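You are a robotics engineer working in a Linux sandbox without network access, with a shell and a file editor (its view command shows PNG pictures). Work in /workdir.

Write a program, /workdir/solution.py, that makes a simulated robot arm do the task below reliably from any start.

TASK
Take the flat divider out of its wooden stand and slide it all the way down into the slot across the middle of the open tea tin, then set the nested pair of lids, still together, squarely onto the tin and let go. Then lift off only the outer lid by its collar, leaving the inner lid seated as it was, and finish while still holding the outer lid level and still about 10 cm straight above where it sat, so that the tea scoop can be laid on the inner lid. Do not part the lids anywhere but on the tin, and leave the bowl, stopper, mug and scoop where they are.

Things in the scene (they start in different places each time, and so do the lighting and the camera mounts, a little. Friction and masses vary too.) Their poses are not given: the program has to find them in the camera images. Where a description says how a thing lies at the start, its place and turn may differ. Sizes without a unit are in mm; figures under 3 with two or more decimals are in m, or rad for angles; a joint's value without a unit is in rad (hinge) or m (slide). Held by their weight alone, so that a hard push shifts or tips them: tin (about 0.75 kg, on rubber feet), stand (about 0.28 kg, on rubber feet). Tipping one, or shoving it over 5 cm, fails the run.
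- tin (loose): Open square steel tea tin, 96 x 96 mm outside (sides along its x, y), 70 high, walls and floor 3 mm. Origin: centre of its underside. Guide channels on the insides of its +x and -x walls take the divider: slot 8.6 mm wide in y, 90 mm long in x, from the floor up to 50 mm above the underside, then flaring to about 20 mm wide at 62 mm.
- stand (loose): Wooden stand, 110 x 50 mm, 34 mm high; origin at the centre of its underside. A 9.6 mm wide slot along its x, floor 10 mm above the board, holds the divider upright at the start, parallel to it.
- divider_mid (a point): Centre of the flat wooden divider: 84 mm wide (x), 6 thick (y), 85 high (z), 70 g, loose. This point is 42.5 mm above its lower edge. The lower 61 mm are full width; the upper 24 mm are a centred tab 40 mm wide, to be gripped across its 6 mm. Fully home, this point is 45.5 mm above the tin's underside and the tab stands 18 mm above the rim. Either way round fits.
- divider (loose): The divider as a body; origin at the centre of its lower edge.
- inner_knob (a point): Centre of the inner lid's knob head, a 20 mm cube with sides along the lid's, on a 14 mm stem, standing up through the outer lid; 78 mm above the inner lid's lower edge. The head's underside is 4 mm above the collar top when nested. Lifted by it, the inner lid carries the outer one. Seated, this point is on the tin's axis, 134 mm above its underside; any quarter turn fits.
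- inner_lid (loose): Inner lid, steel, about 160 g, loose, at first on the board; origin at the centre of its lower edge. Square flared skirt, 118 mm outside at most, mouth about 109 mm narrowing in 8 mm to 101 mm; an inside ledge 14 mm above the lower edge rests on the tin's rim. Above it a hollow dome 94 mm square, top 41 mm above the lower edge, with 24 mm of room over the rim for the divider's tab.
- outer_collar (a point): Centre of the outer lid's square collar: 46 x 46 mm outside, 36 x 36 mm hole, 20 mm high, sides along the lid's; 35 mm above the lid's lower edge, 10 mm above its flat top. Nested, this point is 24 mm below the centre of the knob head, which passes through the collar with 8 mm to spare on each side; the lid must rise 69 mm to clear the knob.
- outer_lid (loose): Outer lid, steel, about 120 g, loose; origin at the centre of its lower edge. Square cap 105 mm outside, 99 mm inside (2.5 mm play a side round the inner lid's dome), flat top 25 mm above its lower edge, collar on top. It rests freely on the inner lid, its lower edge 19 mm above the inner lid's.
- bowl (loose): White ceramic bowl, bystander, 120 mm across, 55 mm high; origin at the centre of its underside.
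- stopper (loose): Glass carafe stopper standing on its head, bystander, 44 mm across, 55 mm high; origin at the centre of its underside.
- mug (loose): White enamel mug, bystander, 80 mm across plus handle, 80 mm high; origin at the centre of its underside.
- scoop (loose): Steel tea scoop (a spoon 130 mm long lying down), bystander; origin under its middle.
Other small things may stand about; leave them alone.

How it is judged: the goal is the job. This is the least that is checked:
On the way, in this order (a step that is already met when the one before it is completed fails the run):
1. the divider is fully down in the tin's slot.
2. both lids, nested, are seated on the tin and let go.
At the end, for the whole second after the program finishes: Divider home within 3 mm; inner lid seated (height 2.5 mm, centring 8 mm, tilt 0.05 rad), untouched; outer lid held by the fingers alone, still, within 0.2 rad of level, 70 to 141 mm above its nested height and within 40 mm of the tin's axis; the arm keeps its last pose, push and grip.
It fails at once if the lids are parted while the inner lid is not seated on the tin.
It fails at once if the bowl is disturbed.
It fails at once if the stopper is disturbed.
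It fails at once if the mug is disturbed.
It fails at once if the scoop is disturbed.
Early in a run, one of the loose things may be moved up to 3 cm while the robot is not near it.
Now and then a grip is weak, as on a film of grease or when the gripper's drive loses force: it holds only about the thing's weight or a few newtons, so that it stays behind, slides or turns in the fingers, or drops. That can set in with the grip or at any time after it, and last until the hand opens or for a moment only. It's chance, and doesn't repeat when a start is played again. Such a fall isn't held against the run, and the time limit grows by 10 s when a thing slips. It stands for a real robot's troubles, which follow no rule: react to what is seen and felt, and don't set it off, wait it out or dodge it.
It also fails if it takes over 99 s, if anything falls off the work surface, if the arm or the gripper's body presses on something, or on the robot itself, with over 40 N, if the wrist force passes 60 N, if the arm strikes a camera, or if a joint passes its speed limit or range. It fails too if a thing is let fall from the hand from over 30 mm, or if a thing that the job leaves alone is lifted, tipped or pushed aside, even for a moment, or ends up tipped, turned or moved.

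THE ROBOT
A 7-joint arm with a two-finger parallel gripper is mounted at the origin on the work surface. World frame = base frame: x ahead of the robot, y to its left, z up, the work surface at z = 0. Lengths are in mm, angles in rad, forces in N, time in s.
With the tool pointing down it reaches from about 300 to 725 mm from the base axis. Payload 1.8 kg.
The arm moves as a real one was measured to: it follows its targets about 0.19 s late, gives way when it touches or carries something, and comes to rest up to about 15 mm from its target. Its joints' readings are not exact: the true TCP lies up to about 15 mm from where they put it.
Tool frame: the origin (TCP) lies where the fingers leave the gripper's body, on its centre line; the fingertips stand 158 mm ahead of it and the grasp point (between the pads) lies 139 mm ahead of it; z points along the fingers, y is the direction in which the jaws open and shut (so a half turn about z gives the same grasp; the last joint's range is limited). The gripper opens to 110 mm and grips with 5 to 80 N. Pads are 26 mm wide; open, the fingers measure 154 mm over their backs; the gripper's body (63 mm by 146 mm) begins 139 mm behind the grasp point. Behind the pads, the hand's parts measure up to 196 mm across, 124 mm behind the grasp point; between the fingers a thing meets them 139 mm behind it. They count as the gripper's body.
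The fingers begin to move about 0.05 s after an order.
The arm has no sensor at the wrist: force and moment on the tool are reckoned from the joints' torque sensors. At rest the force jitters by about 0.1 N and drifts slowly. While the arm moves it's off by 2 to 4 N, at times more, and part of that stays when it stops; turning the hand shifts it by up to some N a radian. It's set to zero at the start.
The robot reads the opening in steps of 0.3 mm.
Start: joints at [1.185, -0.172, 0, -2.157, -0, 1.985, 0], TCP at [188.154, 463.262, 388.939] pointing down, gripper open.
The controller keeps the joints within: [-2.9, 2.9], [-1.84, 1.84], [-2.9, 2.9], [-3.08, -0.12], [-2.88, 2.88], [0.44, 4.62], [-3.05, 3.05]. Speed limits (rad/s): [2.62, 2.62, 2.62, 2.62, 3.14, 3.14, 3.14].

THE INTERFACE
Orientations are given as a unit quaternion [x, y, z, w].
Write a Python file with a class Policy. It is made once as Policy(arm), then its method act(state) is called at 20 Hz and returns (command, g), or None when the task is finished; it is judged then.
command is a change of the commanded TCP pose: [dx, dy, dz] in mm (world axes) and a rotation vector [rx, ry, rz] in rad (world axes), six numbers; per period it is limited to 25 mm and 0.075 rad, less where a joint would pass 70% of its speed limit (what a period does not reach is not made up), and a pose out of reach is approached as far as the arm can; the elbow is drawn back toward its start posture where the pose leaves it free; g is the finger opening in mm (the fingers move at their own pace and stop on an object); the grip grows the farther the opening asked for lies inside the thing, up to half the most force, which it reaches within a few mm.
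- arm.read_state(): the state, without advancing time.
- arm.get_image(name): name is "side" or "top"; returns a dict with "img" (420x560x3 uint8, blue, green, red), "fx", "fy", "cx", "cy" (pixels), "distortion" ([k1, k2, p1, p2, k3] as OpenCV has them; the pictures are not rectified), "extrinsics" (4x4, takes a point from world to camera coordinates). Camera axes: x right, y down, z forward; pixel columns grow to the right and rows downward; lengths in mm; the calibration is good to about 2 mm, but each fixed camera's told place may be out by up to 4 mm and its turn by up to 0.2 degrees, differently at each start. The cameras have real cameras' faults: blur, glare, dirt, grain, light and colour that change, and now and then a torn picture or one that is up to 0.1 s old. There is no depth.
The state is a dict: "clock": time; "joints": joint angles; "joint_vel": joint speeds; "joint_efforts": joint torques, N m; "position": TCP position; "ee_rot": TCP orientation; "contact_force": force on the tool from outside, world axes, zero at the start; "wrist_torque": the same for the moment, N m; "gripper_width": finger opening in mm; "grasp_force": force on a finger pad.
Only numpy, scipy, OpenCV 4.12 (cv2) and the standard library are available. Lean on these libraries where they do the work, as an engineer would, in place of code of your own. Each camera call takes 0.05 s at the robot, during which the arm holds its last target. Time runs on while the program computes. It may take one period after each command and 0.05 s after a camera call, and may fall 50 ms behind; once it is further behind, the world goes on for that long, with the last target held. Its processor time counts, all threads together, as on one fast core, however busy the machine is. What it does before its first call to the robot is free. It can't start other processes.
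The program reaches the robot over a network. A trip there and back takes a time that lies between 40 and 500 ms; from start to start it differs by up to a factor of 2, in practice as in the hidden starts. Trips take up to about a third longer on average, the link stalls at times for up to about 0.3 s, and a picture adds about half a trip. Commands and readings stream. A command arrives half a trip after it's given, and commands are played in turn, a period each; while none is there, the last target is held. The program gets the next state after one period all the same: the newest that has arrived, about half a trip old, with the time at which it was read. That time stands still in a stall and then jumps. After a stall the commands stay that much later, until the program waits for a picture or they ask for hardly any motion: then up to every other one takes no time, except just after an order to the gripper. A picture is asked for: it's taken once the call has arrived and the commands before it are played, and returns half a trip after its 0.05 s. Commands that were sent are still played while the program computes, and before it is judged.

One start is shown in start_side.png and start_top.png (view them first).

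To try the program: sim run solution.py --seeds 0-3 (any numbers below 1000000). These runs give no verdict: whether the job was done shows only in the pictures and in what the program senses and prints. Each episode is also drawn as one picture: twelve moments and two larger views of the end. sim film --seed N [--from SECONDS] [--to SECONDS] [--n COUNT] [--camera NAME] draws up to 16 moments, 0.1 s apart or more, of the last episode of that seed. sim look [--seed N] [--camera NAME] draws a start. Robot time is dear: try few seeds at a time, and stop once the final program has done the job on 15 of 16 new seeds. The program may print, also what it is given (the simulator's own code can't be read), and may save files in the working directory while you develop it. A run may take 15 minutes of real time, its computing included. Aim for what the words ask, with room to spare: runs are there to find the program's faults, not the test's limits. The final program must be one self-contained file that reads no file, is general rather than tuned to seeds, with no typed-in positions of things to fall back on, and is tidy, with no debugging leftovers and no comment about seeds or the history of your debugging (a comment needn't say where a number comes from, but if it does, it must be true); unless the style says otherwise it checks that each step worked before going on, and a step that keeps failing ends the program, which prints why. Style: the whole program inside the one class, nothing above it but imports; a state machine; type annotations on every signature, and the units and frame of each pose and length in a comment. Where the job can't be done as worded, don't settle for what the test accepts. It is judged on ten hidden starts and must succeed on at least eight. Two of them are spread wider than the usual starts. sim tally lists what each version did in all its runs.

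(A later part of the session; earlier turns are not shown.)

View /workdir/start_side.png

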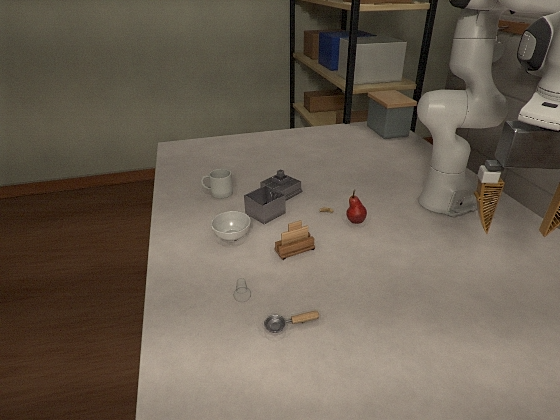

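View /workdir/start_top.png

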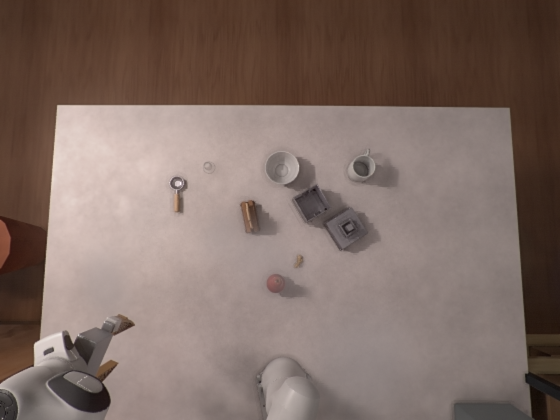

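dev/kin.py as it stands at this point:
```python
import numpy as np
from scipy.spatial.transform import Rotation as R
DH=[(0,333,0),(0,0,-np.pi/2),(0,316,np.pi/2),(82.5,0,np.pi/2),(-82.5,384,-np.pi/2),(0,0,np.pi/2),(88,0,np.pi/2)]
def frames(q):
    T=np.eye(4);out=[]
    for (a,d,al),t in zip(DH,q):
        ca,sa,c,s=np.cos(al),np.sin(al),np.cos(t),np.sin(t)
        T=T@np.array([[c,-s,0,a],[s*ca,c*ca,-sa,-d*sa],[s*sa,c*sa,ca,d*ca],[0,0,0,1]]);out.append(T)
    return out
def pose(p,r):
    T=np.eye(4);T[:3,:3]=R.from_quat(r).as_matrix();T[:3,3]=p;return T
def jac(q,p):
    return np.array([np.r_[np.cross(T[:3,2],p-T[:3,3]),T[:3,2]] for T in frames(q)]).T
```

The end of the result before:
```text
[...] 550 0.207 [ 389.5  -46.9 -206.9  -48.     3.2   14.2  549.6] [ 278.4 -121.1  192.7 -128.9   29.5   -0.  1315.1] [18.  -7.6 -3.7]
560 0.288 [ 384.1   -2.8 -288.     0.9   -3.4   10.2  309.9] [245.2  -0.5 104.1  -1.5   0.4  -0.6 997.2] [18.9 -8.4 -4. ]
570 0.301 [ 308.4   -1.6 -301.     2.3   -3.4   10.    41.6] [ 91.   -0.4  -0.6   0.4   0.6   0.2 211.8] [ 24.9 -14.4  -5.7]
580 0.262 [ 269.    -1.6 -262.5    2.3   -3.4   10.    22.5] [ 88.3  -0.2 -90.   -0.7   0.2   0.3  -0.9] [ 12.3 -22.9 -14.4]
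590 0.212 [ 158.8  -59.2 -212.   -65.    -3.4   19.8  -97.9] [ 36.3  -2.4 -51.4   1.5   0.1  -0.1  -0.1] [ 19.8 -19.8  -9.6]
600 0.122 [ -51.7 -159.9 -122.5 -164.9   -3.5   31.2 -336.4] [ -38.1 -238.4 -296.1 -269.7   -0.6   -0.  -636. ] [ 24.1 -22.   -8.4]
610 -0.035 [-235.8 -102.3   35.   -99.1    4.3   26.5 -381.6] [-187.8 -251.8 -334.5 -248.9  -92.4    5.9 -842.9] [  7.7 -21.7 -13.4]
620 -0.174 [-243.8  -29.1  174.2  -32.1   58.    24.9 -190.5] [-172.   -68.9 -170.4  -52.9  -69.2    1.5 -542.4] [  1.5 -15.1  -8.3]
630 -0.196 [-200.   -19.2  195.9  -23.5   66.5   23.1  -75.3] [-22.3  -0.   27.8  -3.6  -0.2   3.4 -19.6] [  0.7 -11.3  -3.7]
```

```bash
cd /workdir; cat > dev/mot2.py <<'E'
import numpy as np, pickle
from scipy.spatial.transform import Rotation as R
def down(y,t=(0,0,0)): return R.from_rotvec(t)*R.from_euler('z',y)*R.from_euler('x',np.pi)
class Policy:
    def __init__(s, arm):
        s.arm=arm; s.gen=None; s.log=[]; s.pics=[]; s.g=110; s.tag=''
    def go(s,p,r,v=400,hold=12):
        p0,r0=s.p.copy(),s.r; d=np.array(p)-p0; w=(r*r0.inv()).as_rotvec()
        n=int(max(np.linalg.norm(d)/v,np.linalg.norm(w)/1.3,0.5)*20*1.5)+1
        f=lambda u:u*u*(3-2*u)
        for i in range(n):
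            k=f((i+1)/n)-f(i/n); yield np.r_[d*k,w*k]
        for i in range(hold): yield np.zeros(6)
    def pic(s):
        for n in ('side','top'):
            d=s.arm.get_image(n); d['name']=n; d['state']=s.arm.read_state(); s.pics.append(d)
    def run(s):
        s.pic()
        s.g=80
        for p,y,t in [((380,350,330),0.8,(0,-.5,0)),((420,300,310),1.2,(-.45,0,0)),((480,300,310),0.8,(0,0,0)),((480,100,320),0.5,(0,-.65,0)),((600,0,310),1.2,(0,0,0)),((380,0,310),0.6,(0,0,0)),
                      ((450,-250,320),0.3,(0,-.55,0)),((480,-300,310),-.8,(.45,0,0)),((500,-280,300),-1.0,(0,0,0)),((500,0,400),-.7,(0,0,0)),((380,170,300),-.6,(0,0,0))]:
            yield from s.go(p,down(y,t)); s.pic()
        yield from s.go((480,100,320),down(0))
        for k,v in ((2,1.2),(0,1.),(1,1.),(3,.005),(4,.005)):
            s.tag='ramp%d'%k
            for sg,n in ((1,25),(-1,40),(1,15)):
                for i in range(n): yield np.eye(6)[k]*v*sg
        s.tag='';s.g=0
        yield from s.go((370,170,300),down(0),hold=0)
        yield from s.go((370,170,195),down(0))
        s.tag='touch'; f0=s.st['contact_force'][2]
        for i in range(100):
            if s.st['contact_force'][2]-f0>10: break
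            yield np.eye(6)[2]*-1
        for i in range(10): yield np.zeros(6)
        s.pic()
        for i in range(30): yield np.eye(6)[2]*1
    def act(s, st):
        s.st=st
        if s.gen is None:
            s.p=st['position'].copy(); s.r=R.from_quat(st['ee_rot']); s.gen=s.run()
        s.log.append(dict(st,cp=s.p.copy(),cr=s.r.as_quat(),tag=s.tag))
        c=next(s.gen,None)
        if c is None:
            tag='%05d'%(int(abs(s.pics[0]['extrinsics'][0][3])*1e4)%100000)
            pickle.dump((s.log,s.pics),open('/workdir/data/mot_%s.pkl'%tag,'wb')); return None
        s.p+=c[:3]; s.r=R.from_rotvec(c[3:])*s.r
        return c,s.g
E
time sim run dev/mot2.py --seeds 3-4; ls data
```

```text
seed 3: ran (56.3 s, 0.22 s of it while the program computed)
  peaks (forces smoothed over 0.04 s; joint_speed as a share of its limit): {'wrist_N': 18.3, 'joint_speed': 0.65}
seed 4: ran (58.17 s, 0.28 s of it while the program computed)
  peaks (forces smoothed over 0.04 s; joint_speed as a share of its limit): {'wrist_N': 14.32, 'joint_speed': 0.65}
seed 3 drawn, picture: /workdir/pics/film_15_3.png
seed 4 drawn, picture: /workdir/pics/film_15_4.png
2 run
mot.pkl
mot_00508.pkl
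mot_23588.pkl
s0.pkl
s1.pkl
s10.pkl
s11.pkl
s2.pkl
s3.pkl
s4.pkl
s5.pkl
s6.pkl
s7.pkl
s8.pkl
s9.pkl

real	2m42.380s
user	0m0.047s
sys	0m0.005s
```

```bash
cd /workdir; cat > dev/m4.py <<'E'
import pickle,cv2,sys;from kin import *
np.set_printoptions(precision=1,suppress=True,linewidth=200)
log,pics=pickle.load(open('data/mot_23588.pkl','rb'))
for i,l in enumerate(log):
    if l['tag'] and i%4==0:
        e=np.r_[l['cp']-l['position'],(R.from_quat(l['cr'])*R.from_quat(l['ee_rot']).inv()).as_rotvec()]
        J=jac(l['joints'],l['position'])
        print(l['tag'],'%.2f'%l['clock'],l['position'],e*[1,1,1,1e3,1e3,1e3],np.linalg.pinv(J)@e*1e3,(l['joint_vel']*1e3).round().astype(int),l['contact_force'])
def proj(d,P):
    E=np.array(d['extrinsics']);K=np.array([[d['fx'],0,d['cx']],[0,d['fy'],d['cy']],[0,0,1]])
    return cv2.projectPoints(np.array(P,float).reshape(-1,3),cv2.Rodrigues(E[:3,:3])[0],E[:3,3],K,np.array(d['distortion']))[0].reshape(-1,2)
a=[]
for d in pics[:24]:
    s=d['state'];r=R.from_quat(s['ee_rot']);w=s['gripper_width']/2
    c=proj(d,s['position']+r.apply([0,0,60]))[0]
    M=np.array([[3,0,160-3*c[0]],[0,3,200-3*c[1]]])
    im=cv2.warpAffine(d['img'],M,(320,400),flags=cv2.INTER_CUBIC)
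    for p in proj(d,s['position']+r.apply([[0,0,0],[0,w,158],[0,-w,158]])):
        cv2.circle(im,tuple(int(x) for x in M@np.r_[p,1]),2,(0,255,0),-1)
    a.append(im)
cv2.imwrite('z.png',np.vstack([np.hstack(a[i:i+6]) for i in range(0,24,6)]))
E
python3 dev/m4.py
```

View /workdir/z.png

```text
ramp2 27.38 [476.5 100.7 316.1] [ 3.5 -0.7  8.7 -5.8 12.7 31.5] [  0.7   5.1  -2.9  32.9  -4.  -41.5 -31.2] [-1  0  1  4  0 -4 -6] [-0.3 -2.4 -1. ]
ramp2 27.58 [476.6 100.7 316.6] [ 3.4 -0.7 13.  -5.6 11.9 30.9] [  0.7  -0.8  -2.9  38.2  -3.9 -51.8 -30.7] [  0  -1   0  24  -1 -35  -1] [-0.4 -2.7 -1.8]
ramp2 27.79 [477.6 100.9 319.7] [ 2.4 -0.9 14.7 -5.2 10.3 30.7] [  0.7  -6.2  -2.9  36.4  -3.9 -53.8 -30.5] [ -1   0   0  55   0 -59  -1] [-0.3 -3.4 -2.8]
ramp2 27.99 [478.9 101.2 323.6] [ 1.1 -1.2 15.6 -5.   9.  30.6] [  0.6 -11.3  -2.9  32.7  -3.8 -53.9 -30.4] [  0  -1   0  56   0 -62   1] [-0.3 -3.9 -2.6]
ramp2 28.19 [480.1 101.5 327.5] [-0.1 -1.5 16.5 -4.6  7.5 30.5] [  0.6 -16.   -2.9  29.6  -3.8 -54.  -30.4] [  0  -3   0  50   0 -62   0] [-0.4 -3.8 -2.8]
ramp2 28.39 [480.7 101.6 331.8] [-0.7 -1.6 17.  -4.5  6.6 30.4] [  0.7 -18.1  -2.9  28.2  -3.8 -53.8 -30.4] [  0 -20  -1  42   0 -63   0] [ 0.3 -3.4 -3.1]
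ramp2 28.59 [480.8 101.7 336.7] [-0.8 -1.7  9.7 -4.5  6.6 30.4] [  0.7 -10.   -2.9  17.1  -3.8 -34.5 -30.4] [ -1 -27   1  37   0 -65   0] [ 0.6 -2.7 -3.2]
ramp2 28.79 [480.8 101.7 341.3] [-0.8 -1.7  0.3 -4.6  7.3 30.3] [  0.8   0.3  -2.9   2.9  -3.8 -10.8 -30.5] [  1 -19   1  15   0 -18   0] [ 0.6 -2.3 -2.8]
ramp2 28.99 [480.8 101.7 341.8] [-0.8 -1.7 -5.  -4.7  8.  30.3] [  0.8   6.   -2.9  -5.   -3.8   2.1 -30.5] [ 0 -1 -1  2 -1  1 -1] [ 0.6 -2.1 -3.3]
ramp2 29.19 [480.4 101.6 341.3] [-0.4 -1.6 -9.3 -4.5  6.7 30.3] [  0.8  10.8  -2.9 -11.4  -3.8  14.6 -30.5] [  1   3  -1 -17   0   0   0] [ 0.8 -1.7 -2.5]
ramp2 29.38 [479.1 101.3 338.2] [  0.9  -1.3 -11.   -3.    0.3  30.3] [  0.8  13.6  -2.8 -14.6  -3.9  27.1 -30.4] [ -1  22   1 -26   0   1   1] [ 0.8 -1.9 -0.9]
ramp2 29.59 [477.7 101.  333.1] [  2.3  -1.  -10.7  -0.9  -9.3  30.4] [  0.7  13.3  -2.7 -16.7  -4.1  38.8 -30.3] [ -1  28   1 -26   0  27  -1] [ 1.7 -1.6 -0.2]
ramp2 29.79 [477.6 101.  328.5] [  2.4  -1.  -10.9  -0.5 -11.3  30.4] [  0.6  13.3  -2.6 -17.6  -4.2  41.7 -30.2] [  1  29  -2 -33   0  60  -1] [ 1.1 -1.3  0.3]
ramp2 29.99 [477.7 101.  323.6] [  2.3  -1.  -10.8  -0.4 -11.6  30.4] [  0.6  13.3  -2.6 -17.5  -4.1  42.  -30.2] [  0  29  -1 -35  -1  63   0] [ 1.2 -1.4  0.9]
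ramp2 30.19 [477.7 101.  318.8] [  2.3  -1.  -10.8  -0.3 -11.6  30.4] [  0.6  13.7  -2.5 -17.2  -4.   42.1 -30.2] [  1  28  -1 -34  -1  62   1] [ 1.  -1.7  1.2]
ramp2 30.39 [477.7 100.9 314. ] [  2.3  -0.9 -10.8  -0.2 -11.6  30.3] [  0.5  14.2  -2.5 -16.8  -3.9  42.1 -30.2] [  0  31   0 -33  -1  64  -1] [ 1.2 -2.   0.2]
ramp2 30.59 [477.7 100.9 309.2] [  2.3  -0.9  -3.6  -0.1 -11.5  30.3] [  0.5   5.5  -2.4  -6.6  -3.8  23.3 -30.1] [  0  31  -1 -32  -1  63   1] [ 0.5 -2.3 -0.2]
ramp2 30.79 [477.7 100.9 304.8] [  2.3  -0.9   5.6   0.1 -12.1  30.3] [  0.4  -6.5  -2.4   5.6  -3.7  -0.3 -30.1] [  1  22   0 -10   0  18  -1] [ 0.4 -1.5 -0.1]
ramp2 30.99 [477.7 100.9 304.3] [  2.3  -0.9  10.9   0.3 -12.8  30.2] [  0.4 -13.7  -2.4  12.1  -3.6 -13.3 -30.1] [ 1  1 -1  0 -1  0  0] [ 0.4 -1.6  0.6]
ramp2 31.19 [477.9 100.9 304.7] [  2.1  -0.9  15.3   0.1 -11.9  30.2] [  0.4 -19.5  -2.5  17.9  -3.6 -25.9 -30.1] [ 0 -8  1 10  0  0  0] [ 0.2 -1.7 -0.1]
ramp0 31.38 [479.1 101.2 307.9] [ 4.9 -1.2 12.1 -1.4 -5.2 30.2] [ -0.3  -4.3  -3.4  27.6  -3.7 -27.2 -31.7] [  1 -28   1  21   0   0   0] [-0.2 -1.7 -2. ]
ramp0 31.59 [480.7 101.5 312.4] [ 7.3 -1.5  7.6 -3.4  4.2 30.2] [ -1.   12.6  -4.4  36.2  -3.8 -28.4 -33.3] [ 0 -4  0 29 -1  0  0] [-0.7 -1.8 -1.8]
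ramp0 31.78 [482.3 101.9 314.6] [ 9.7 -1.9  5.4 -4.5  8.8 30. ] [ -1.8  24.2  -5.3  44.3  -3.9 -29.7 -34.7] [ 2  0  0 21 -1  0 -2] [-0.7 -2.3 -1.9]
ramp0 31.98 [483.8 102.2 316.5] [12.2 -2.2  3.5 -5.3 13.  29.4] [ -2.5  35.6  -6.2  52.7  -3.9 -31.  -35.8] [ 1  4  0 28  0 -4 -2] [-0.4 -2.  -2.4]
ramp0 32.17 [486.2 102.7 317.8] [13.8 -2.7  2.2 -5.7 15.4 28.8] [ -3.3  42.4  -7.   57.6  -3.8 -31.5 -36.8] [ 0 42  2 52 -1 -5 -3] [-0.8 -1.9 -2. ]
ramp0 32.39 [490.2 103.3 317.7] [13.8 -3.3  2.3 -5.7 15.7 28.2] [ -4.   42.1  -7.5  58.   -3.7 -32.5 -37.5] [ 0 60 -6 65  0 -5 -7] [-1.7 -2.2 -1.9]
ramp0 32.59 [494.2 103.4 317.5] [ 7.8 -3.4  2.5 -5.8 15.4 28.1] [ -3.2  24.3  -6.1  38.8  -3.4 -30.8 -35.2] [ 0 60 -9 66  0 -7 -9] [-1.9 -2.6 -1.8]
ramp0 32.79 [498.  103.5 317.4] [ 0.  -3.5  2.6 -5.9 15.2 28. ] [ -1.9   1.9  -4.3  13.5  -3.2 -27.7 -32.4] [-1 38 -5 40  1 -6 -4] [-1.6 -2.4 -0.9]
ramp0 32.99 [498.1 103.5 316.9] [-4.1 -3.5  3.1 -5.4 12.8 28.1] [ -1.2 -11.5  -3.3  -1.2  -3.1 -24.  -30.8] [  1  -1   0   1   0 -17   0] [-1.  -2.3 -0.9]
ramp0 33.19 [497.6 103.4 316.6] [-7.6 -3.4  3.4 -4.8 10.  28. ] [ -0.5 -22.8  -2.5 -14.3  -3.  -19.4 -29.3] [  0   1   0   1   0 -13   0] [-0.5 -1.9 -0.9]
ramp0 33.39 [497.1 103.3 316.4] [-11.1  -3.3   3.6  -4.2   7.4  28. ] [  0.3 -34.2  -1.6 -27.3  -2.9 -15.  -27.7] [ -1   0   0  -1   0 -12   0] [ 0.1 -1.8 -0.7]
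ramp0 33.58 [496.  103.1 315.5] [-14.   -3.1   4.5  -3.6   4.9  28. ] [  1.  -44.5  -0.8 -37.2  -2.8 -12.8 -26.2] [  0 -19   0 -36   0   0  -1] [ 0.5 -1.9 -0.9]
ramp0 33.79 [492.7 102.4 314.9] [-14.7  -2.4   5.1  -3.1   2.7  28.1] [  1.8 -48.   -0.  -39.9  -2.6 -11.4 -24.7] [  0 -53   0 -57   1  -1   0] [ 0.9 -1.5 -1.8]
ramp0 33.99 [488.8 101.8 315.2] [-14.8  -1.8   4.8  -2.9   2.1  27.6] [  2.5 -47.9   0.5 -40.2  -2.5 -10.3 -23.2] [  5 -61   0 -64   0  -1   0] [ 1.  -1.3 -1.9]
ramp0 34.18 [484.7 101.7 315.4] [-14.7  -1.7   4.6  -2.7   1.5  26.3] [  2.7 -47.8   0.7 -40.5  -2.4  -9.4 -21.5] [  7 -59   0 -64   0  -1   0] [ 1.6 -1.2 -1.7]
ramp0 34.39 [480.4 101.5 315.5] [-14.4  -1.5   4.5  -2.4   0.6  24.8] [  2.8 -47.3   0.8 -39.9  -2.3  -8.5 -19.9] [  6 -58   2 -61   0   0   0] [ 1.6 -1.  -1.5]
ramp0 34.58 [476.5 101.3 315.6] [-8.5 -1.3  4.4 -2.1 -0.2 23.4] [  1.9 -30.6  -0.4 -21.4  -2.5  -9.5 -20.5] [  5 -59   3 -61   1  -2   1] [ 1.9 -1.1 -2.2]
ramp0 34.79 [472.5 101.2 315.7] [-0.5 -1.2  4.3 -1.9 -0.7 22. ] [  0.5  -7.6  -2.1   3.5  -2.8 -10.8 -22. ] [  4 -41   1 -37   0   1   1] [ 2.1 -0.9 -2.1]
ramp0 34.98 [472.  101.2 316.1] [ 4.  -1.2  3.9 -2.  -0.1 21.8] [ -0.3   6.2  -3.2  17.7  -3.  -11.9 -23.5] [ 0 -1  0  0 -1  1  0] [ 2.5 -1.1 -2.2]
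ramp0 35.17 [472.  101.1 316.1] [ 8.  -1.1  3.9 -2.  -0.1 21.9] [ -1.1  17.8  -4.1  30.2  -3.3 -12.9 -25. ] [ 0  1 -1  1  0  0  0] [ 2.  -1.1 -2.4]
ramp1 35.39 [472.2 101.2 316.3] [ 7.8  2.8  3.7 -2.1  0.4 21.8] [  2.4  20.2   0.4  32.4  -2.5 -13.1 -17.6] [ 0  0  1 11 -1 -1 -1] [ 1.7 -1.1 -2.3]
ramp1 35.59 [473.4 101.5 317.7] [ 6.6  6.5  2.3 -2.8  3.6 21.8] [  5.9  22.1   4.9  31.3  -1.7 -13.3 -10.1] [ 1  9  1 21  0 -1  1] [ 1.1 -1.4 -2.3]
ramp1 35.79 [474.3 102.6 318.1] [ 5.7  9.4  1.9 -2.9  4.5 20. ] [  8.4  22.2   8.4  30.7  -1.  -13.6  -2.7] [13 15 11 15  0 -1  1] [ 1.2 -2.4 -1.9]
ramp1 35.99 [474.5 106.1 317.8] [ 5.5  9.9  2.2 -2.4  4.3 12.9] [  8.3  21.8   9.2  31.   -0.4 -13.9   4.8] [22 15 19 13  0  1  0] [ 1.  -2.7 -1.8]
ramp1 36.17 [474.5 109.6 317.8] [ 5.5 10.4  2.2 -2.   4.4  5.9] [  8.2  22.   10.1  31.4   0.2 -14.2  12.2] [21 14 17 14 -1  0  0] [ 0.5 -2.8 -1.9]
ramp1 36.39 [474.7 113.5 317.8] [ 5.3 10.5  2.2 -1.7  4.8  1.3] [  8.   22.   10.3  31.5   0.6 -14.5  16.6] [21 13 18 15  0 -1 30] [-0.  -2.6 -1.6]
ramp1 36.59 [474.8 117.4 317.8] [ 5.2  4.6  2.2 -1.4  5.1  0.5] [  2.8  17.9   3.7  27.1   0.  -14.5   6. ] [25 14 15 16  1  0 38] [ 0.3 -2.6 -1.8]
ramp1 36.79 [474.8 121.1 317.8] [ 5.2 -3.1  2.2 -1.1  5.3  0. ] [ -3.9  12.3  -4.9  21.   -0.9 -14.2  -8.2] [19  9  1 12  0  1 15] [ 0.2 -2.9 -1.6]
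ramp1 36.99 [474.8 121.4 317.7] [ 5.2 -7.4  2.3 -1.1  5.1 -0.1] [ -7.6   8.9  -9.5  17.5  -1.6 -13.9 -15.9] [ 0  0 -3 -1 -1  1  0] [ 0.3 -3.  -1.6]
ramp1 37.19 [475.2 120.  317.7] [  4.8 -10.    2.3  -1.5   5.    2.9] [ -9.6   6.1 -12.3  14.4  -2.4 -13.6 -23.2] [ -1   1 -29  -1   0   2   0] [ 0.3 -1.6 -1.5]
ramp1 37.39 [476.  116.9 317.7] [  4.  -10.9   2.3  -2.4   4.8   9.5] [ -9.7   3.5 -13.2  11.5  -3.6 -13.4 -30.2] [ -1  -1 -34  -1   0  -1   1] [ 0.4 -1.  -0.9]
ramp1 37.59 [476.7 113.7 317.7] [  3.3 -11.7   2.3  -3.1   4.7  16.1] [ -9.9   0.9 -14.1   8.7  -4.6 -13.1 -37.4] [-11   0 -23   0   1   0   0] [ 0.9 -0.5 -1.1]
ramp1 37.77 [477.5 110.7 317.7] [  2.5 -12.7   2.3  -3.6   4.6  22.4] [-10.2  -1.5 -15.3   6.   -5.3 -12.9 -44.7] [-15   1 -19   0  -4   0   0] [ 0.1 -0.7 -1.5]
ramp1 37.98 [478.3 107.  317.7] [  1.7 -13.    2.3  -3.3   4.7  26.6] [-10.   -3.8 -15.7   3.4  -5.  -12.7 -49.4] [-18   0 -19  -1  -6   0 -29] [-0.5 -0.2 -1.4]
ramp1 38.19 [479.2 103.  317.7] [  0.8 -13.    2.3  -3.2   4.7  27.4] [ -9.8  -6.1 -15.6   1.   -4.9 -12.4 -49.8] [-21   0 -19  -1  -4   0 -37] [-0.6 -1.2 -1.4]
ramp1 38.39 [480.   99.1 317.7] [  0.  -13.1   2.3  -3.2   4.7  27.6] [ -9.8  -8.2 -15.5  -1.3  -5.  -12.2 -49.9] [-22   0 -18   0  -2   0 -38] [ 0.  -1.3 -1.5]
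ramp1 38.59 [480.8  95.2 317.7] [-0.8 -7.2  2.3 -3.1  4.7 27.6] [ -4.5  -6.8  -8.9   0.2  -3.9 -12.3 -38.7] [-24   0 -19   1  -3   0 -37] [ 0.1 -1.7 -1.6]
ramp1 38.79 [481.5  91.7 317.7] [-1.5  0.3  2.3 -3.1  4.7 27.8] [  2.2  -4.5  -0.4   2.7  -2.6 -12.5 -24.5] [-17   1  -3   0  -1   1 -17] [ 0.3 -1.7 -1.4]
ramp1 38.99 [481.5  91.4 317.7] [-1.5  4.6  2.3 -3.1  4.8 27.9] [  5.9  -2.3   4.3   5.1  -1.8 -12.7 -16.7] [ 1 -1  4  1 -1  1  0] [ 0.2 -1.4 -1.4]
ramp1 39.18 [481.2  92.8 317.7] [-1.2  7.2  2.3 -2.7  4.8 25. ] [  8.   -0.    7.1   7.6  -0.8 -13.   -9.4] [ 0  0 29 -1  0  0  0] [ 0.7 -2.6 -0.8]
ramp3 39.39 [480.6  96.2 317.7] [-0.6  3.8  2.3 18.2  4.9 18.1] [  5.1  -1.8  -2.2   4.7  22.7  -7.7 -27.9] [ 2  0 34  0  1  0 -1] [ 0.9 -2.5 -1. ]
ramp3 39.59 [480.1  98.8 317.7] [-0.1  1.2  2.3 38.7  4.9 12.7] [  3.   -3.6 -10.5   1.6  45.8  -2.2 -46.1] [ 8  0  1 -2  0 -1 -1] [ 0.7 -2.6 -0.4]
ramp3 39.79 [480.   98.9 317.7] [-0.   1.1  2.3 58.   4.6 13.1] [  3.4  -5.5 -16.2  -1.5  67.8   3.1 -64.1] [-1  0 -1  0 36  0 -1] [ 0.5 -2.9 -0.4]
ramp3 39.99 [479.7 100.3 317.7] [ 0.3 -0.3  2.3 65.7  1.7 18.6] [  2.7  -7.2 -20.1  -4.5  75.7   7.9 -78.9] [ -1   0 -10   0 104   0 -55] [ 0.1 -3.6 -0.3]
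ramp3 40.19 [479.7 100.8 317.7] [ 0.3 -0.8  2.3 67.2 -2.2 19.9] [  2.5  -8.5 -20.8  -7.1  76.7  11.4 -82. ] [  0   0 -29   1 115   0 -89] [-0.2 -3.4 -0.9]
ramp3 40.39 [479.9 100.5 317.9] [ 0.1 -0.5  2.1 67.6 -5.7 20. ] [  2.8  -9.6 -20.4  -9.5  76.9  14.2 -81.8] [  0   0 -28   1 117   1 -94] [ 0.  -3.8 -1.4]
ramp3 40.59 [480.  100.5 318. ] [-0.  -0.5  2.  37.8 -8.5 19.8] [  2.   -8.4 -11.8  -7.6  42.1  10.7 -54.3] [  1  -1 -26   0 118  -1 -93] [ 0.  -4.  -1.2]
ramp3 40.79 [480.2 100.4 318.2] [ -0.2  -0.4   1.8   1.1 -10.3  19.4] [  1.   -6.9  -1.3  -4.6  -0.7   6.4 -19.9] [ -1   0 -11  -1  11   0 -21] [-0.9 -3.6 -1.2]
ramp3 40.99 [480.2 100.2 318.2] [ -0.2  -0.2   1.8 -18.9 -10.1  19.6] [  0.5  -5.5   4.5  -2.  -24.    2.8  -1.3] [-1 -1  1  0 -1  0 -1] [-1.  -3.5 -1.2]
ramp3 41.18 [480.2 100.2 318.2] [ -0.2  -0.2   1.8 -37.8  -9.7  18.7] [ -0.1  -4.2   9.8   0.6 -45.9  -0.8  17.1] [  1   0   5   0 -43   0   1] [-0.9 -3.  -1.3]
ramp3 41.39 [480.2  99.8 318. ] [ -0.2   0.2   2.  -44.8  -7.3   7.6] [ -0.7  -2.8  12.7   3.2 -53.6  -4.6  35.1] [ -1   0  18   1 -86   0  18] [-0.  -1.7 -1.6]
ramp3 41.59 [480.   99.8 317.9] [ -0.    0.2   2.1 -47.4  -4.7   2.7] [ -1.1  -1.1  13.5   6.  -56.   -9.2  41.8] [   0    0   27   -1 -113    1   82] [-0.1 -0.7 -1.8]
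ramp3 41.78 [479.9 100.1 317.8] [  0.1  -0.1   2.2 -48.9  -1.9   1.7] [ -1.5   0.7  13.5   9.  -57.1 -14.4  43.2] [  -1    0   28   -1 -114   -1   90] [-0.8 -0.7 -1.3]
ramp3 41.99 [479.8 100.3 317.7] [  0.2  -0.3   2.3 -48.9   1.7   1.3] [ -1.6   2.7  13.1  12.2 -56.1 -20.2  42.2] [   0    0   25   -1 -114    0   90] [-1.  -1.  -0.3]
ramp3 42.19 [479.7 100.4 317.7] [  0.3  -0.4   2.3 -49.9   5.4   1. ] [ -1.7   4.8  13.1  15.5 -56.  -26.3  42.1] [   0    0   25    0 -114    0   89] [-1.  -1.9 -1.2]
ramp3 42.39 [479.6 100.4 317.6] [  0.4  -0.4   2.4 -51.    8.8   0.6] [ -1.7   7.   13.2  18.8 -55.8 -31.9  41.8] [   0    0   25    0 -112  -14   87] [-0.1 -0.6 -1.9]
ramp3 42.59 [478.9 100.3 317.3] [  1.1  -0.3   2.7 -21.5   9.3   0.5] [ -0.8   6.2   4.9  17.4 -21.5 -25.5  14.8] [   0    0   25    0 -112  -24   87] [ 0.3 -0.1 -1.9]
ramp3 42.79 [478.1 100.2 317.1] [ 1.9 -0.2  2.9 16.2  9.5  0.6] [  0.    4.   -5.8  14.   21.3 -14.6 -19.1] [ -1   0  15   0 -33  -7  36] [ 0.2 -0.1 -1.7]
ramp3 42.98 [478.1 100.4 317. ] [ 1.9 -0.4  3.  36.7  9.5  0.7] [  0.3   1.8 -11.7  10.6  44.2  -8.  -37.4] [ 0 -1  1  1  2  1  0] [ 0.2 -0.4 -2. ]
ramp3 43.17 [478.1 100.4 317. ] [ 1.9 -0.4  3.  56.5  9.4  1. ] [  0.8  -0.5 -17.2   7.2  66.4  -1.5 -55. ] [ 1  0 -4  1 14  0  0] [ 0.2 -0.3 -1.8]
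ramp4 43.39 [477.9 100.6 317. ] [ 2.1 -0.6  3.  45.3 26.6 10.8] [  1.2   8.5 -15.9  21.7  58.5 -26.8 -59.8] [ -1   0 -19   0  89   0   0] [ 0.  -1.9 -1.5]
ramp4 43.59 [477.9 100.5 316.9] [ 2.1 -0.5  3.1 31.1 42.9 17.8] [  1.5  17.5 -13.2  36.4  46.5 -52.5 -57.3] [ -1   0 -17   0  53   0 -36] [-0.  -2.3 -1.4]
ramp4 43.78 [477.2 100.1 316.6] [ 2.8 -0.1  3.4 26.3 57.5 18.9] [  1.7  26.6 -12.5  50.8  44.4 -73.5 -56.5] [  0   0  -5   7  26 -70 -20] [-0.1 -2.2 -1.7]
ramp4 43.98 [475.2  99.8 316.9] [ 4.8  0.2  3.1 26.1 61.2 18.8] [  1.2  35.1 -12.5  59.9  43.6 -78.  -56.1] [   0   17   -4   49   23 -117  -19] [ 0.4 -1.3 -1.5]
ramp4 44.19 [474.7  99.7 317.5] [ 5.3  0.3  2.5 26.3 62.1 18.5] [  0.5  38.6 -12.2  61.8  42.5 -77.6 -55. ] [   1   43   -5   71   23 -122  -19] [ 0.6 -1.2 -1.7]
ramp4 44.38 [474.7  99.7 317.4] [ 5.3  0.3  2.6 26.8 63.1 18.2] [ -0.2  39.5 -11.7  63.   42.  -79.  -54.3] [   0   49   -5   73   23 -121  -19] [ 0.9 -1.5 -1.4]
ramp4 44.58 [474.7  99.7 317.2] [ 5.3  0.3  2.8 27.1 33.1 18.3] [ -0.8  25.2  -9.6  41.2  34.2 -42.3 -47.9] [   0   49   -5   74   22 -122  -17] [ 0.2 -1.2 -2. ]
ramp4 44.78 [474.9  99.8 317.2] [ 5.1  0.2  2.8 27.2 -5.4 18.4] [ -1.    6.   -7.3  12.3  24.8   4.8 -40.4] [ -1  39  -3  52  10 -50 -10] [ 1.  -1.1 -2.2]
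ramp4 44.99 [475.7  99.9 317.1] [  4.3   0.1   2.9  27.  -26.1  18.6] [ -0.8  -6.5  -6.2  -5.4  20.   30.1 -36.5] [-1  1 -1  0  0  0  0] [-0.1 -1.3 -2.1]
ramp4 45.19 [476.2 100.  317.3] [  3.8  -0.    2.7  26.2 -43.5  18.9] [ -0.6 -16.3  -5.2 -20.3  15.4  52.1 -33. ] [-1  0 -1  2  0 52  1] [-0.3 -1.5 -2.2]
ramp4 45.38 [479.  100.6 318.3] [  1.   -0.6   1.7  22.9 -49.5  19.2] [ -0.4 -25.7  -4.2 -35.1  11.1  62.7 -29.6] [ 0  0  2  1  1 84  0] [-1.3 -0.9 -2.3]
ramp4 45.58 [481.9 101.2 318.5] [ -1.9  -1.2   1.5  18.9 -52.6  19.4] [ -0.2 -34.9  -3.3 -47.1   6.7  67.7 -26.2] [ -1  -1   0 -32   0 115  -1] [-1.6 -1.3 -2.5]
ramp4 45.78 [483.6 101.6 317. ] [ -3.6  -1.6   3.   15.1 -56.3  19.5] [  0.  -42.5  -2.3 -52.6   2.1  68.4 -22.7] [  1 -18   1 -59   0 126  -1] [-1.4 -0.9 -2.1]
ramp4 45.99 [484.1 101.7 316.4] [ -4.1  -1.7   3.6  10.7 -57.6  19.5] [  0.2 -44.2  -1.4 -53.5  -2.6  68.  -19. ] [  0 -45  -1 -69   0 124   0] [-1.3 -1.5 -2.1]
ramp4 46.19 [484.  101.7 316.7] [ -4.   -1.7   3.3   6.2 -58.4  19.5] [  0.2 -43.2  -0.4 -53.4  -7.5  68.7 -15.2] [  1 -48   0 -74   0 125   0] [-1.9 -2.1 -2.4]
ramp4 46.39 [483.9 101.7 316.8] [ -3.9  -1.7   3.2   1.8 -59.3  19.3] [  0.1 -42.2   0.7 -52.8 -12.6  69.  -11.1] [ -1 -44   1 -73   0 126   1] [-1.5 -1.7 -2.1]
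ramp4 46.59 [483.9 101.6 316.8] [ -3.9  -1.6   3.2  -1.  -30.   18.2] [  0.2 -28.9  -0.1 -30.6  -8.4  31.  -13.1] [  0 -42   1 -72 -19 127   0] [-1.1 -2.1 -2.3]
ramp4 46.79 [483.7 101.2 316.7] [-3.7 -1.2  3.3 -1.5  7.6 15.7] [  0.8 -12.4  -1.7  -2.4   1.  -17.7 -17.4] [  1 -31  -1 -45  -7  40   0] [-1.  -2.2 -1.5]
ramp4 46.98 [483.1 101.  316.7] [-3.1 -1.   3.3 -1.3 27.9 15.7] [  1.1  -2.   -3.   14.4   6.5 -43.8 -21.8] [ 1 -1  2  0  0  0  1] [-0.1 -2.4 -1.8]
ramp4 47.18 [482.6 100.9 316.4] [-2.6 -0.9  3.6 -0.7 45.5 15.7] [  1.4   6.4  -4.3  28.7  11.9 -66.9 -26.1] [  0   0   0   0  -1 -53   0] [ 0.5 -2.5 -1.6]
touch 49.59 [367.1 168.9 192.7] [  2.9   1.1  -1.7   8.4 -13.3   1.7] [ 0.2  8.4 -1.1 -1.3  2.5 25.2 -4.7] [ 30   0 -28  -2   1   0   4] [ 0.5 -3.4 -0.7]
touch 49.78 [367.2 169.1 192.8] [  2.8   0.9  -5.8   7.4 -13.    2.2] [-0.5 19.3 -0.7 -3.3 -0.  37.4 -3.4] [ 24   2 -25   1   1  11   3] [ 0.5 -3.6 -0.7]
touch 49.99 [367.8 169.4 192.7] [  2.2   0.6  -9.7   5.4 -10.3   3. ] [-1.  28.9 -0.3 -5.3 -2.3 45.7 -2.4] [ 23  23 -24  -1  -1  37   4] [ 0.4 -3.5 -1. ]
touch 50.19 [368.3 169.8 189.9] [  1.7   0.2 -10.9   3.9 -10.1   3.8] [-1.4 31.  -0.1 -6.9 -4.4 48.7 -1.7] [ 21  61 -23  -2  -3  59   5] [ 0.2 -3.3 -0.7]
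touch 50.39 [368.5 169.9 185.6] [  1.5   0.1 -10.6   3.8 -10.9   4.1] [-1.4 29.6 -0.1 -7.7 -5.  48.7 -1.5] [ 19  65 -21  -7 -11  63   8] [ 0.3 -2.8 -0.4]
touch 50.59 [368.6 169.9 181.3] [  1.4   0.1 -10.3   4.  -11.3   4.3] [-1.3 29.  -0.1 -7.7 -5.  48.5 -1.5] [ 19  59 -21  -6 -11  64   7] [ 0.7 -2.8 -0.2]
touch 50.79 [368.7 170.  177.3] [  1.3   0.  -10.3   4.  -11.3   4.3] [-1.2 29.3 -0.2 -7.4 -5.  48.6 -1.5] [ 17  57 -19  -6 -11  62   8] [ 0.6 -2.2 -0.3]
touch 50.99 [368.7 170.  173.4] [  1.3   0.  -10.4   4.1 -11.2   4.4] [-1.2 29.7 -0.3 -7.1 -5.  48.7 -1.6] [ 16  57 -18  -5 -10  64   8] [ 0.3 -2.3 -0.6]
touch 51.19 [368.8 170.  169.4] [  1.2   0.  -10.4   4.1 -11.2   4.4] [-1.1 30.1 -0.4 -6.8 -5.  48.7 -1.7] [ 15  58 -17  -5 -10  64   7] [ 0.4 -2.3 -0. ]
touch 51.39 [368.8 170.  165.4] [  1.2   0.  -10.4   4.2 -11.1   4.5] [-1.1 30.5 -0.4 -6.4 -4.9 48.7 -1.7] [ 13  60 -16  -4 -10  63   6] [ 0.2 -1.9 -0.7]
touch 51.59 [368.9 170.  161.4] [  1.1   0.  -10.4   4.2 -11.1   4.5] [-1.  30.8 -0.5 -6.1 -4.9 48.7 -1.8] [ 14  60 -15  -3  -9  64   7] [ 0.3 -1.6 -1. ]
touch 51.79 [368.9 170.1 160.2] [  1.1  -0.1 -13.2   4.4 -10.6   4.6] [-1.2 39.2 -0.7 -6.6 -5.  57.2 -2. ] [ 15  -2 -12   0  -8   0  10] [-2.6 -2.9  6.3]
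touch 51.99 [368.8 170.1 160.1] [  1.2  -0.1 -17.1   4.7  -9.9   4.7] [-1.4 51.1 -0.9 -6.8 -5.1 68.8 -2.5] [ 14  -1 -12  -7  -5  15   8] [-3.2 -3.   7.8]
touch 52.18 [368.7 170.1 159.9] [  1.3  -0.1 -18.9   4.6  -8.7   4.7] [-1.5 57.2 -1.1 -5.9 -4.7 72.8 -3.2] [ 13   1 -13  -5  -6  11   7] [-4.3 -3.4 11.7]
touch 52.39 [368.5 170.2 159.7] [  1.5  -0.2 -18.7   4.6  -7.5   4.8] [-1.6 57.3 -1.3 -4.7 -3.6 70.6 -4.4] [ 13   0 -12  -7  -6  10   6] [-5.6 -3.8 15.4]
touch 52.58 [368.5 170.2 159.7] [  1.5  -0.2 -18.7   4.6  -7.3   4.9] [-1.5 57.3 -1.4 -4.5 -3.1 70.4 -5. ] [ 10   0 -11   0   0   0   0] [-5.6 -3.9 16. ]
touch 53.50 [368.5 170.1 159.7] [  1.5  -0.1 -14.7   4.5  -7.3   5. ] [-1.3 45.4 -1.4 -3.8 -1.9 57.7 -5.8] [-1 -1  1  0  1  0 -1] [-5.8 -3.9 15.8]
touch 53.70 [368.5 170.2 159.7] [  1.5  -0.2 -10.7   4.5  -7.3   5. ] [-1.1 33.4 -1.4 -3.1 -0.9 45.  -6.5] [ 7  0 -6 -1  1  0  0] [-5.6 -4.  15.9]
touch 53.89 [368.5 170.2 159.8] [ 1.5 -0.2 -6.8  4.3 -7.2  5. ] [-0.9 21.6 -1.3 -2.4  0.  32.4 -7.2] [ 8 -2 -7 -1  0 -1  1] [-5.6 -4.  14.3]
touch 54.10 [368.6 170.2 159.9] [ 1.4 -0.2 -2.9  4.1 -6.9  5.1] [-0.7 10.  -1.3 -1.7  0.8 19.7 -7.8] [ 7 -2 -8 -1 -1  0  0] [-5.9 -4.3 12.2]
touch 54.30 [368.6 170.2 160.1] [ 1.4 -0.2  0.9  3.9 -6.6  5.1] [-0.6 -1.4 -1.3 -0.8  1.6  7.  -8.4] [ 8 -4 -8 -1  0  1  0] [-5.  -4.2  9.4]
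touch 54.50 [368.7 170.2 160.3] [ 1.3 -0.2  4.7  3.7 -6.2  5.1] [ -0.4 -12.8  -1.3  -0.    2.3  -5.7  -8.9] [ 7 -3 -6  0  2 -1  0] [-4.3 -3.7  6.2]
touch 54.70 [368.7 170.2 160.5] [ 1.3 -0.2  8.5  3.5 -5.9  5.2] [ -0.3 -24.1  -1.3   0.7   3.  -17.9  -9.4] [ 6 -7 -7  1  0 -1  0] [-2.3 -2.8  2.2]
```

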